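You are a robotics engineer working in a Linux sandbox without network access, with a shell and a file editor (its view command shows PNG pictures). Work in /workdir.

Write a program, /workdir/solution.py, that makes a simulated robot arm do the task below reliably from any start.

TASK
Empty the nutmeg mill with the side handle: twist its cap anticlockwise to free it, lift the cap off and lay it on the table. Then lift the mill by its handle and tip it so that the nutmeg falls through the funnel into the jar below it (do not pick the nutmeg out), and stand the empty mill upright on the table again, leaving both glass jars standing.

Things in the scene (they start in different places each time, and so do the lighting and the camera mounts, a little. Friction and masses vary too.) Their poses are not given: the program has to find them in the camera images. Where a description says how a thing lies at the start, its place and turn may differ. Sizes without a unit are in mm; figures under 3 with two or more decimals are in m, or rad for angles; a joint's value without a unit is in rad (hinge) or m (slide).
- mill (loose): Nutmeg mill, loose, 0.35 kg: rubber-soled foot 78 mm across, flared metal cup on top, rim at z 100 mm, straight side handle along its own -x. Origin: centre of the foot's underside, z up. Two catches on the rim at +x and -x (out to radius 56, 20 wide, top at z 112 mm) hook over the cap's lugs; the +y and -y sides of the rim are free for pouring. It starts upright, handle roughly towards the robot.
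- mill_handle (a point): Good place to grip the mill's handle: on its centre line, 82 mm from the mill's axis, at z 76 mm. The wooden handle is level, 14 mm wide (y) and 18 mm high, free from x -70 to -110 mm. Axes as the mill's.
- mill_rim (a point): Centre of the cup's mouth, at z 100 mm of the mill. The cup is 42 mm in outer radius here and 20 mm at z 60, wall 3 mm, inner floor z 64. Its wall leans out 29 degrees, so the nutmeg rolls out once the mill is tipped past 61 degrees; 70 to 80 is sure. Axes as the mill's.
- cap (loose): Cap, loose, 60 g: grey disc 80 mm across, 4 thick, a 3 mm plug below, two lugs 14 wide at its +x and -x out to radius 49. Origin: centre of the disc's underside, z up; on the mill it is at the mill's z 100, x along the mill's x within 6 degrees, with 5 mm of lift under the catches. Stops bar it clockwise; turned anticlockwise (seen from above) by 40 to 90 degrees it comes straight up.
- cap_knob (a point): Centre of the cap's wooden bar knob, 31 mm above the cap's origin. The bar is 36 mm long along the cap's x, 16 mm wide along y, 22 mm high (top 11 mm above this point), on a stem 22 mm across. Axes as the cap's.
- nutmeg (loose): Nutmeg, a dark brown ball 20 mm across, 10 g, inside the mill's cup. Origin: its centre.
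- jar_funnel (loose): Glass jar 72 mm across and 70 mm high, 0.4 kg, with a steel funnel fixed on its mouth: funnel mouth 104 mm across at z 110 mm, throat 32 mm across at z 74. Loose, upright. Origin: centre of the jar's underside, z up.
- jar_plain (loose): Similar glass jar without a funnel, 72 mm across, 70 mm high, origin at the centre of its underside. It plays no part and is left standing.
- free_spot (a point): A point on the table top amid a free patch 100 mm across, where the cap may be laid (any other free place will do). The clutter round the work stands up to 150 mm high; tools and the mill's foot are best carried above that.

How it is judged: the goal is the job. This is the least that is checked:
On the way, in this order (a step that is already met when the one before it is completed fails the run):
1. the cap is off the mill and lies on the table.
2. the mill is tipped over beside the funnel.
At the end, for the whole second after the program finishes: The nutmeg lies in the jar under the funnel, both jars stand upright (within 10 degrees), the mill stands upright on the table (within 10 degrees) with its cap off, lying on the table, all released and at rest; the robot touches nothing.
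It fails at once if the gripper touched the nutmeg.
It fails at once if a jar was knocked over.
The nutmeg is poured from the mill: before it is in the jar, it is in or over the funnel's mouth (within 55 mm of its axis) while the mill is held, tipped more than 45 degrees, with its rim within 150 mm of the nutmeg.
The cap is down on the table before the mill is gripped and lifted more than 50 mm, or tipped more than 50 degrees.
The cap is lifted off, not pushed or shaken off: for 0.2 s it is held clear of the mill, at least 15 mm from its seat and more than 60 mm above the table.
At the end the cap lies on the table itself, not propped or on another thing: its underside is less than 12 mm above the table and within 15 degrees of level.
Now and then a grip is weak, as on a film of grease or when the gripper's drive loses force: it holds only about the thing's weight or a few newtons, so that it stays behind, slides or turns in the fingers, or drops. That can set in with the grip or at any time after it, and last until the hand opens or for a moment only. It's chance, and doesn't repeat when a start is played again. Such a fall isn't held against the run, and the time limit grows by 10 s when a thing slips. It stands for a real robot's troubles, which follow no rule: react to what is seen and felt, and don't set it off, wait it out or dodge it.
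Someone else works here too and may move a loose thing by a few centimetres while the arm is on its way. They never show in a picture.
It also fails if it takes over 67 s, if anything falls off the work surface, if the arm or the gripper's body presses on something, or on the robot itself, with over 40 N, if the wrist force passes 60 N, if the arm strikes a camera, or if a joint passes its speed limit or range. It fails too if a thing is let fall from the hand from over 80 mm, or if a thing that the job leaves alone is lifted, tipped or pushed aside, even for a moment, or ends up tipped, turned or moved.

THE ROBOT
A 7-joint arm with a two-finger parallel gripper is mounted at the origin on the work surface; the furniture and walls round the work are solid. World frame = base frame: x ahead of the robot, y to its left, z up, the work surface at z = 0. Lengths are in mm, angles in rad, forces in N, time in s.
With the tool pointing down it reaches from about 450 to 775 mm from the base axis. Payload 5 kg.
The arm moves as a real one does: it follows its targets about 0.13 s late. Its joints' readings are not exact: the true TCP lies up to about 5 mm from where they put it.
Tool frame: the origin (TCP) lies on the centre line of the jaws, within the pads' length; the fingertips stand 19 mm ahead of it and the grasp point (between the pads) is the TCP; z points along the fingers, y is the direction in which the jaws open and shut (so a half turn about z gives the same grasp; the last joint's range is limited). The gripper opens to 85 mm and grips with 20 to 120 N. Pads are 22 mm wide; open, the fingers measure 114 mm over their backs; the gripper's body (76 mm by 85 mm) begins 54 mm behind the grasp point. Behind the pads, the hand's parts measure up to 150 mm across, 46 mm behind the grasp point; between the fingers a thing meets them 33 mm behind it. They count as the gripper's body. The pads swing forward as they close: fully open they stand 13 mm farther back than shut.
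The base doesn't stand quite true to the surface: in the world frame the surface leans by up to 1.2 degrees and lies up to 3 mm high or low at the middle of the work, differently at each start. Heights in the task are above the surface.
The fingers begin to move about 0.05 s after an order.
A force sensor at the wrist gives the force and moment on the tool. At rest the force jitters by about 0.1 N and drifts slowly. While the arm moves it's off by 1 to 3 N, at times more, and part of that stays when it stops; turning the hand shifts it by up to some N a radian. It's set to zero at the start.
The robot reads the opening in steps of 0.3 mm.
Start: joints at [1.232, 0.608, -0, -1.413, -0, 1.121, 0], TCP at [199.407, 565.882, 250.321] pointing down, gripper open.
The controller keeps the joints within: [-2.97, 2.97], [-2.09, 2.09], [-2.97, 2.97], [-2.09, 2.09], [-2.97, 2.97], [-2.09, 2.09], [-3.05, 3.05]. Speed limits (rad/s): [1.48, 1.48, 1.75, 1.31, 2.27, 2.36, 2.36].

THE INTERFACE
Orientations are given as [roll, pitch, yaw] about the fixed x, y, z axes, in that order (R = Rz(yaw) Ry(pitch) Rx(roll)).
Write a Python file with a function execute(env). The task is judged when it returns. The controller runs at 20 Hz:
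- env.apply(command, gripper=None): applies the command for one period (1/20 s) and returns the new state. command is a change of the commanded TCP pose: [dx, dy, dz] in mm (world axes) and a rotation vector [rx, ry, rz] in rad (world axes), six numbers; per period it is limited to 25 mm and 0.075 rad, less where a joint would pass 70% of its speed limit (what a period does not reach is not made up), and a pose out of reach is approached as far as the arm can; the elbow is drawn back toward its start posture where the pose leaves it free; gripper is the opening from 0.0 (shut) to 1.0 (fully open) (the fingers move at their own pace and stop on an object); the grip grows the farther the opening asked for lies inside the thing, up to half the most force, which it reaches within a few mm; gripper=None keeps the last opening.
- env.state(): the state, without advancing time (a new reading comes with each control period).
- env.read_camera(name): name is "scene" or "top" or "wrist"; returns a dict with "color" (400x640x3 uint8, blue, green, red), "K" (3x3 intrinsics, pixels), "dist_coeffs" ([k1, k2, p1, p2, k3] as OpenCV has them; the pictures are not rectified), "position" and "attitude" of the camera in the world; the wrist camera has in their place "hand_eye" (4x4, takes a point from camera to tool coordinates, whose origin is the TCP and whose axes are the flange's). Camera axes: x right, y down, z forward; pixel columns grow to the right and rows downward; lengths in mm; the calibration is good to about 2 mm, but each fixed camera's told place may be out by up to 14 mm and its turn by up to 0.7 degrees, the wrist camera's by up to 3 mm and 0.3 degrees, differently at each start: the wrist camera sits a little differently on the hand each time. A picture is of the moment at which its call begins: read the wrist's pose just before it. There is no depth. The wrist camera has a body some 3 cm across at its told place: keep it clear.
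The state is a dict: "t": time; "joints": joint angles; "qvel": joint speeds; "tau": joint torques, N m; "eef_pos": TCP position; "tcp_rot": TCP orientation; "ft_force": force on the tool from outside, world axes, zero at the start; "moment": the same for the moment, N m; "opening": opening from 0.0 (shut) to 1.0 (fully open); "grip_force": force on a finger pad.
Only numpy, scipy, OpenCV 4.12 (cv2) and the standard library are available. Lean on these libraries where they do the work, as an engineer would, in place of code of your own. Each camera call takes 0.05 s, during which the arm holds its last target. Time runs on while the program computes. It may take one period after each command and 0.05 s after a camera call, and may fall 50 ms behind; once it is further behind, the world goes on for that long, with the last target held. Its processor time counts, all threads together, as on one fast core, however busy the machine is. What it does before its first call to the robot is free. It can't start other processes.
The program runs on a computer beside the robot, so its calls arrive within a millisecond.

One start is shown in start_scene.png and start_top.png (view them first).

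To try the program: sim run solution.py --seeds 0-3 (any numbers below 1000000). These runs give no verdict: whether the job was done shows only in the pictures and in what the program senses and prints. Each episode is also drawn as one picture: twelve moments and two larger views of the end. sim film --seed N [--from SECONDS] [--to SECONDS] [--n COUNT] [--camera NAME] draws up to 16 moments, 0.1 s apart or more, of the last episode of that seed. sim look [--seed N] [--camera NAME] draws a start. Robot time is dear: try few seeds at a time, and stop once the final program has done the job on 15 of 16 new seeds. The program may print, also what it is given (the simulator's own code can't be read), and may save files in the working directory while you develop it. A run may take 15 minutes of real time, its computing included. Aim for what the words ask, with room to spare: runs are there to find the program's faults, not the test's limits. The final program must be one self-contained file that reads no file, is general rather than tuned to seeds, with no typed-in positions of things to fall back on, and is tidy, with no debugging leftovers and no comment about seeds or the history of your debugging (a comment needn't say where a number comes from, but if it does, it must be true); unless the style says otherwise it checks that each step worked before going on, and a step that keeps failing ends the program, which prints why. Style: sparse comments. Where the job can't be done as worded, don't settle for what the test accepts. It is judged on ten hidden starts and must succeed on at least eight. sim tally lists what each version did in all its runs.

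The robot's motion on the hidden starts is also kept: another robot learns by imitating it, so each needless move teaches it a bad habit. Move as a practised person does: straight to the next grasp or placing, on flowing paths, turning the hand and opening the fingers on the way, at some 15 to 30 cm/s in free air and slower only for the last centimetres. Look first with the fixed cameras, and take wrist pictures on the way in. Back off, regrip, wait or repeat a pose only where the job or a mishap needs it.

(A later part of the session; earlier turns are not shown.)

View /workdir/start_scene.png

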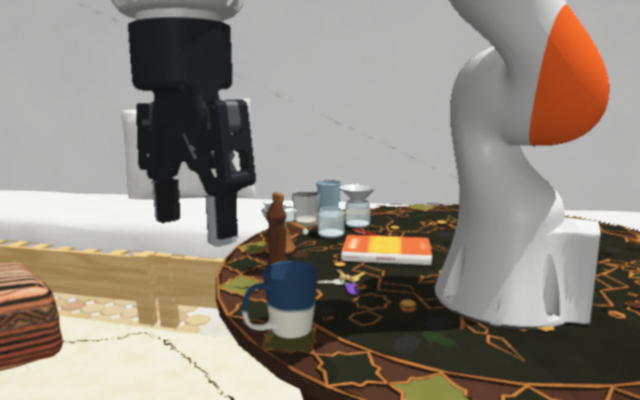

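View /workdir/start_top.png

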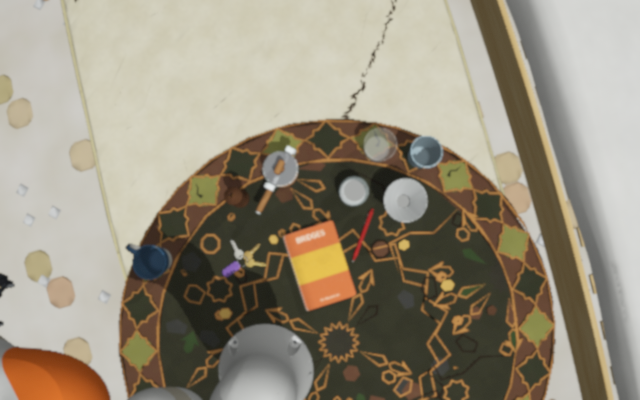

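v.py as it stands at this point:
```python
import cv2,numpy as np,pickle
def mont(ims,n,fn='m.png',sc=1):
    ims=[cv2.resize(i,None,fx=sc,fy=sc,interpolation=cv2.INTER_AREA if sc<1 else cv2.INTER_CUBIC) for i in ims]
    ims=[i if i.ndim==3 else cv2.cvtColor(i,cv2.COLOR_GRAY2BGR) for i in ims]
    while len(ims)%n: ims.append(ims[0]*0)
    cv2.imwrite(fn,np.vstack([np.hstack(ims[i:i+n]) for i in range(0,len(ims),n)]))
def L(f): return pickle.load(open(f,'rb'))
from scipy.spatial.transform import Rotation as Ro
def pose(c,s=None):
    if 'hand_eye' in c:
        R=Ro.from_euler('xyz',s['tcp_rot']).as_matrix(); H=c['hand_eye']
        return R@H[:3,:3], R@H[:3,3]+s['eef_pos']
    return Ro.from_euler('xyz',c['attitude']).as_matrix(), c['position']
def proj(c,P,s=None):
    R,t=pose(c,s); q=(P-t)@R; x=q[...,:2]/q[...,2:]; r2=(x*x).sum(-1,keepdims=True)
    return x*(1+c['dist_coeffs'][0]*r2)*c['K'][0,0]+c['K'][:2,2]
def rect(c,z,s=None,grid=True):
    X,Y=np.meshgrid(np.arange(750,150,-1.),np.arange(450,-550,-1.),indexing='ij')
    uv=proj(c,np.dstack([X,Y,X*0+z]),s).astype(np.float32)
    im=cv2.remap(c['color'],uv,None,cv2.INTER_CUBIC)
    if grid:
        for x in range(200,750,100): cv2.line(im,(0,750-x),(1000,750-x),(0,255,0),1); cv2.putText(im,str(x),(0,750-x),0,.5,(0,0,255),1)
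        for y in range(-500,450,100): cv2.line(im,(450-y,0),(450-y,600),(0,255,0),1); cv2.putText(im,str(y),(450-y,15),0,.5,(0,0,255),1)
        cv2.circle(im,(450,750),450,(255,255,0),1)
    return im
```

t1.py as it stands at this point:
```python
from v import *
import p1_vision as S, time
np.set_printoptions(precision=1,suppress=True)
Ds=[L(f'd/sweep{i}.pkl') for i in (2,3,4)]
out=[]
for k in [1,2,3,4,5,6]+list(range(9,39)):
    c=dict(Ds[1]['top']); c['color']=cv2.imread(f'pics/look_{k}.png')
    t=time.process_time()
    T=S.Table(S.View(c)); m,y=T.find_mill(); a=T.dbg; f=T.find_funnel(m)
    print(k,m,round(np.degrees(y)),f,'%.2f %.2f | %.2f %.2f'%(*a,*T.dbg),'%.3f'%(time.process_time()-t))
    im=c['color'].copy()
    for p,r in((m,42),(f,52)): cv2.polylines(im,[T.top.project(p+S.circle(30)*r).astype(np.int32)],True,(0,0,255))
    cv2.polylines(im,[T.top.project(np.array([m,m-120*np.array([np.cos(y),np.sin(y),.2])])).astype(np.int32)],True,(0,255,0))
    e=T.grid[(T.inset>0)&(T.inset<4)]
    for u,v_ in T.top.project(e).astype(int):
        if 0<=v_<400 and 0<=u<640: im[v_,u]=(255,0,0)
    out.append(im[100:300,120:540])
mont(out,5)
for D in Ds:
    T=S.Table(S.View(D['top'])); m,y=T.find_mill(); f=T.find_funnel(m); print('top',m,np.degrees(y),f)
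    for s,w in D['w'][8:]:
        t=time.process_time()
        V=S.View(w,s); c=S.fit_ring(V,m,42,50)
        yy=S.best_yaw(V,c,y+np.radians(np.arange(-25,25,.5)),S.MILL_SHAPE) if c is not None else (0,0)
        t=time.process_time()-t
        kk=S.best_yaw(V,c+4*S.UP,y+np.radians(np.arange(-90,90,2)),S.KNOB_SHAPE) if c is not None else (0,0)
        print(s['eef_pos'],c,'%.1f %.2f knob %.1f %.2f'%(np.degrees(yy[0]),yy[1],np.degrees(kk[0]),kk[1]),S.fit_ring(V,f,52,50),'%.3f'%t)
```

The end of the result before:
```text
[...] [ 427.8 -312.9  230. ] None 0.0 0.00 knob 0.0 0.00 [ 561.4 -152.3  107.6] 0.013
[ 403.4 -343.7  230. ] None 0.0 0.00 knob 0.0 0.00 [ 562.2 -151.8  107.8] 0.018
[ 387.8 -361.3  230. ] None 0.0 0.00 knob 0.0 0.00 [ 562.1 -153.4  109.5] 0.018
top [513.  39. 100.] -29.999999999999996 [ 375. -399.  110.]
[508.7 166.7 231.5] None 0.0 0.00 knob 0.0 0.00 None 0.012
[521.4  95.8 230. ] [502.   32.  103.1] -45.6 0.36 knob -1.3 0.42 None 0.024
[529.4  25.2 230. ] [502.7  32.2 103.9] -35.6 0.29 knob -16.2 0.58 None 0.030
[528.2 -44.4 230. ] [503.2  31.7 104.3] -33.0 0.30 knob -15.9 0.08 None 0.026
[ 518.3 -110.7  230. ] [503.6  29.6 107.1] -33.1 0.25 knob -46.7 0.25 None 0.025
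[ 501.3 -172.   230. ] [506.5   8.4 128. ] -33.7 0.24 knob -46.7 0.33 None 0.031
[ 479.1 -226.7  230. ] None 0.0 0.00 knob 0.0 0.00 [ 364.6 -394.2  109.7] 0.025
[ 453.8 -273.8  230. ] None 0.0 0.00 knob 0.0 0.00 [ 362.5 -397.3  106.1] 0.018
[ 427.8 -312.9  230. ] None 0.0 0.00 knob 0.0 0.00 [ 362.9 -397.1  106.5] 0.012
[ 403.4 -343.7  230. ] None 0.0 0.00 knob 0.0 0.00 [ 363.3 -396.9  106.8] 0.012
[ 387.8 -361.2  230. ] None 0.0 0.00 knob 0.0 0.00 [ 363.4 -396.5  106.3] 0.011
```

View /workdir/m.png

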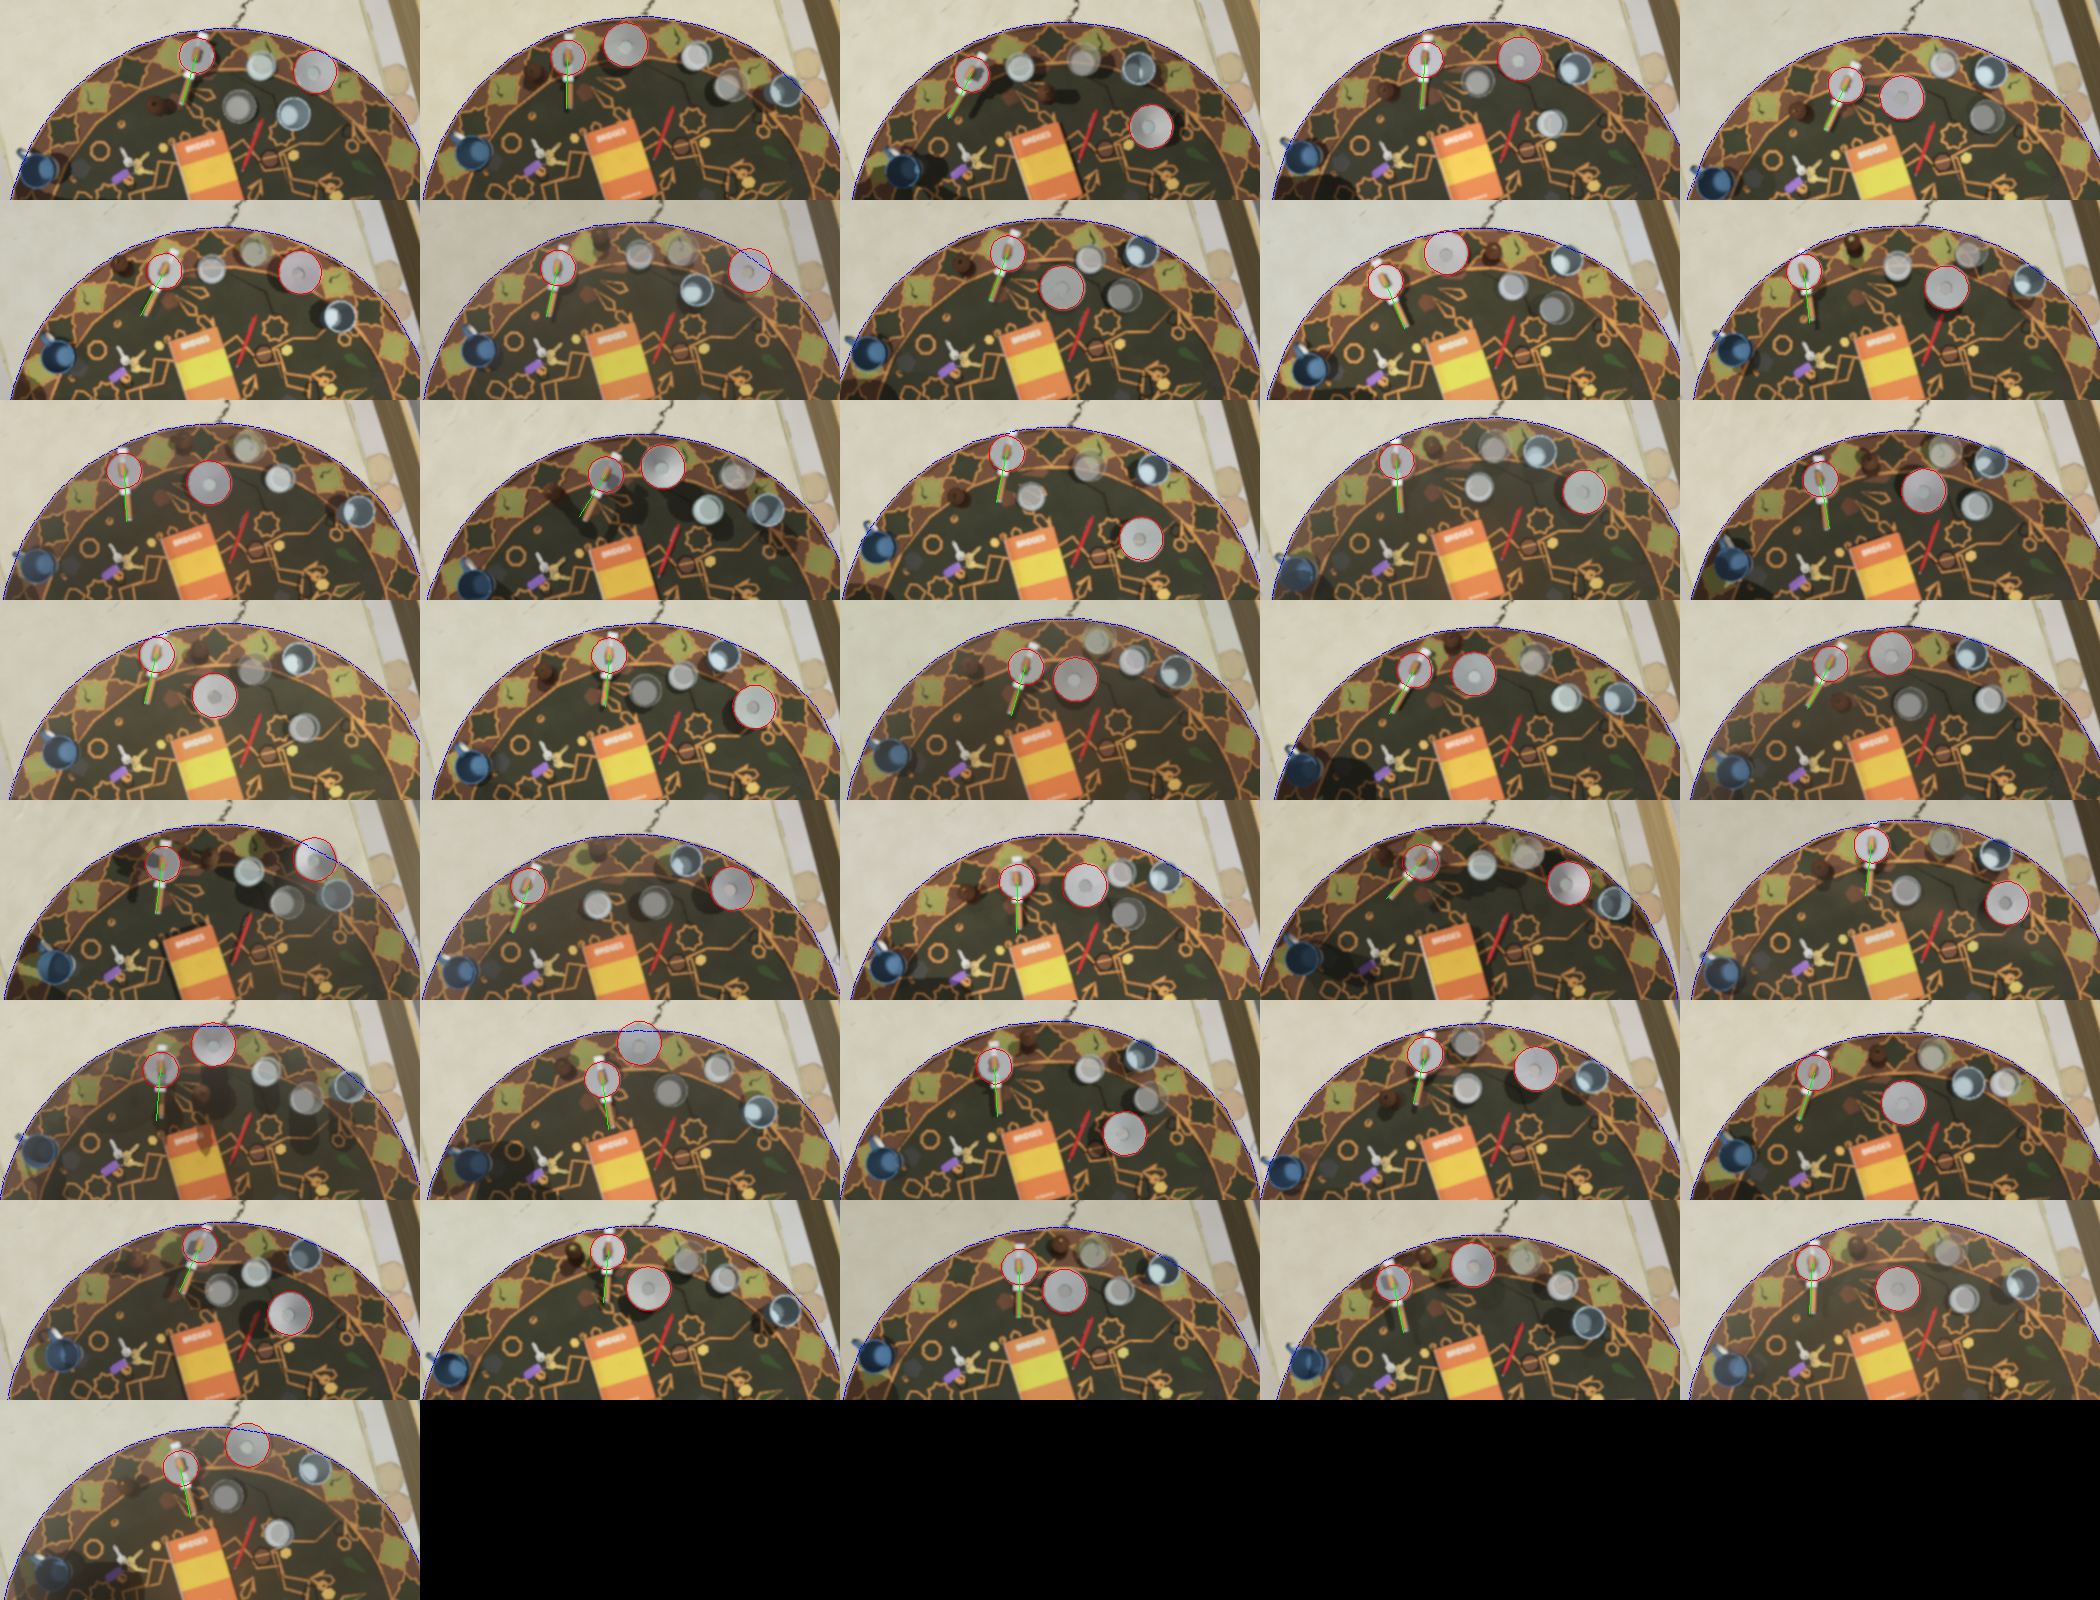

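```bash
cd /workdir; cat > p2_map.py <<'E'

    def align(self, view):
        """Correct the top camera's place by matching the table's pattern in a wrist picture."""
        n = 12
        r, c = self.cell(view.t[None] + view.R[:, 2] * view.t[2])
        rows, cols = slice(max(r[0] - 50, n), r[0] + 50), slice(max(c[0] - 70, n), c[0] + 70)
        near, seen = view.sample(self.grid[rows, cols], view.red)
        mask = ((seen > 0.99) & (self.inset[rows, cols] > 5)).astype(np.float32)
        if mask.sum() < 3000:
            return False
        wide = self.grid[rows.start - n:rows.stop + n, cols.start - n:cols.stop + n]
        match = cv2.matchTemplate(self.top.sample(wide, self.top.red)[0],
                                  cv2.GaussianBlur(near, (0, 0), 1), cv2.TM_CCOEFF_NORMED, mask=mask)
        _, quality, _, (j, i) = cv2.minMaxLoc(match)
        self.dbg=quality
        if quality < 0.5:
            return False
        self.shift = np.array([n - i, n - j, 0]) * self.STEP
        self.top.t = self.top.t + self.shift
        self.inset = np.roll(self.inset, (n - i, n - j), (0, 1))
        return True

    def cell(self, points):
        index = np.rint((points[..., :2] - self.grid[0, 0, :2]) / self.STEP).astype(int)
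        index = np.clip(index, 0, np.array(self.inset.shape) - 1)
        return index[..., 0], index[..., 1]

    def note_post(self, view, weight=1.0):
        """Votes for a dark wooden post, too like the table to be told from any one picture."""
        brown = np.clip((view.red - 0.15) / 0.25, 0, 1) * np.clip((5.0 - view.light) / 0.3, 0, 1)
        slices = [view.sample(self.grid[::2, ::2] + z * UP, brown) for z in (15, 45, 75, 105, 130)]
        brown, seen = np.moveaxis(np.array(slices), 1, 0)
        self.votes += weight * cv2.blur((brown * seen).mean(0), (4, 4))
        self.voters += weight * cv2.blur(seen.mean(0), (4, 4))
E
cat > t2.py <<'E'
from v import *
import time,types
S=types.ModuleType('S'); exec(open('p1_vision.py').read()+open('p2_map.py').read(),S.__dict__)
np.set_printoptions(precision=1,suppress=True)
Ds=[L(f'd/sweep{i}.pkl') for i in (2,3,4)]
out=[]
for D in Ds:
    T=S.Table(S.View(D['top'])); m,y=T.find_mill()
    for s,w in D['w'][6:12]:
        T2=S.Table(S.View(D['top'])); V=S.View(w,s); t=time.process_time(); ok=T2.align(V); print(s['eef_pos'],ok,getattr(T2,'shift',0),getattr(T2,'dbg',0),time.process_time()-t)
    T.align(S.View(*D['w'][9][::-1]))
    def run(vs):
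        T.votes=np.zeros(T.inset[::2,::2].shape); T.voters=T.votes+.3
        for v in vs: t=time.process_time();T.note_post(v);t=time.process_time()-t
        sc=T.votes/T.voters*T.work[::2,::2]
        at=S.peaks(sc,3,11); print(T.grid[::2,::2][at][:,:2].tolist(),sc[at]*100,t)
        out.append((sc[::-1,::-1]*255).astype(np.uint8))
    W=[S.View(w,s) for s,w in D['w'][8:12]]
    run([T.top,S.View(D['scene'])]); run(W); run(W+[T.top,S.View(D['scene'])])
mont(out,3,sc=2.8)
E
python3 t2.py
```

View /workdir/m.png

```text
[463.  304.4 236.9] False 0 0 0.0027402430000000866
[490.4 237.3 234.2] True [-9. -3.  0.] 0.8977912664413452 0.01469596899999992
[508.7 166.7 231.5] True [-9.  0.  0.] 0.9239634871482849 0.009102643000000077
[521.4  95.8 230. ] True [-9.  0.  0.] 0.7728683948516846 0.012955874999999839
[529.4  25.2 230. ] True [-9.  0.  0.] 0.6933885216712952 0.010547824999999955
[528.2 -44.4 230. ] True [-9.  0.  0.] 0.7235620021820068 0.010173310999999963
[[432.0, -12.0], [558.0, -210.0], [408.0, 168.0]] [41.5 31.2 26. ] 0.010541780000000056
[[456.0, -6.0], [420.0, 186.0], [618.0, -72.0]] [62.  46.8 46. ] 0.012993082000000156
[[444.0, -12.0], [618.0, -78.0], [540.0, 0.0]] [49.9 33.6 33. ] 0.014493265999999894
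[463.  304.4 236.9] False 0 0 0.001999022000000128
[490.4 237.3 234.2] True [  9. -12.   0.] 0.8886701464653015 0.011730312999999937
[508.7 166.8 231.5] True [  9. -12.   0.] 0.592953085899353 0.009361884000000043
[521.4  95.8 230. ] True [  9. -12.   0.] 0.5049984455108643 0.007978856999999895
[529.4  25.2 230. ] True [  9. -15.   0.] 0.6106693148612976 0.009029434999999975
[528.2 -44.4 230. ] True [  9. -15.   0.] 0.586681604385376 0.00844308699999985
[[504.0, 66.0], [414.0, 168.0], [606.0, -84.0]] [73.6 50.3 49.7] 0.01595319999999978
[[510.0, 72.0], [426.0, 186.0], [606.0, -312.0]] [70.8 44.6 24. ] 0.015223863000000115
[[504.0, 66.0], [414.0, 174.0], [336.0, 288.0]] [74.7 52.6 38.1] 0.016248340000000194
[463.  304.4 236.9] False 0 0 0.002521339000000289
[490.4 237.3 234.2] True [-12.  -6.   0.] 0.8414281010627747 0.011503690999999705
[508.7 166.7 231.5] True [-12.  -6.   0.] 0.6698847413063049 0.011397324999999903
[521.4  95.8 230. ] True [-12.  -3.   0.] 0.7206177711486816 0.011176137000000086
[529.4  25.2 230. ] True [-12.  -3.   0.] 0.7588686943054199 0.011575620000000342
[528.2 -44.4 230. ] True [-12.  -3.   0.] 0.8569968938827515 0.008381846999999887
[[450.0, -138.0], [540.0, -306.0], [402.0, -48.0]] [73.8 51.8 42.2] 0.017380371000000228
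[[468.0, -132.0], [612.0, -72.0], [420.0, 186.0]] [59.5 55.5 55.4] 0.012291825000000145
[[450.0, -138.0], [612.0, -78.0], [402.0, -48.0]] [75.5 44.  42.2] 0.01352018399999988
```

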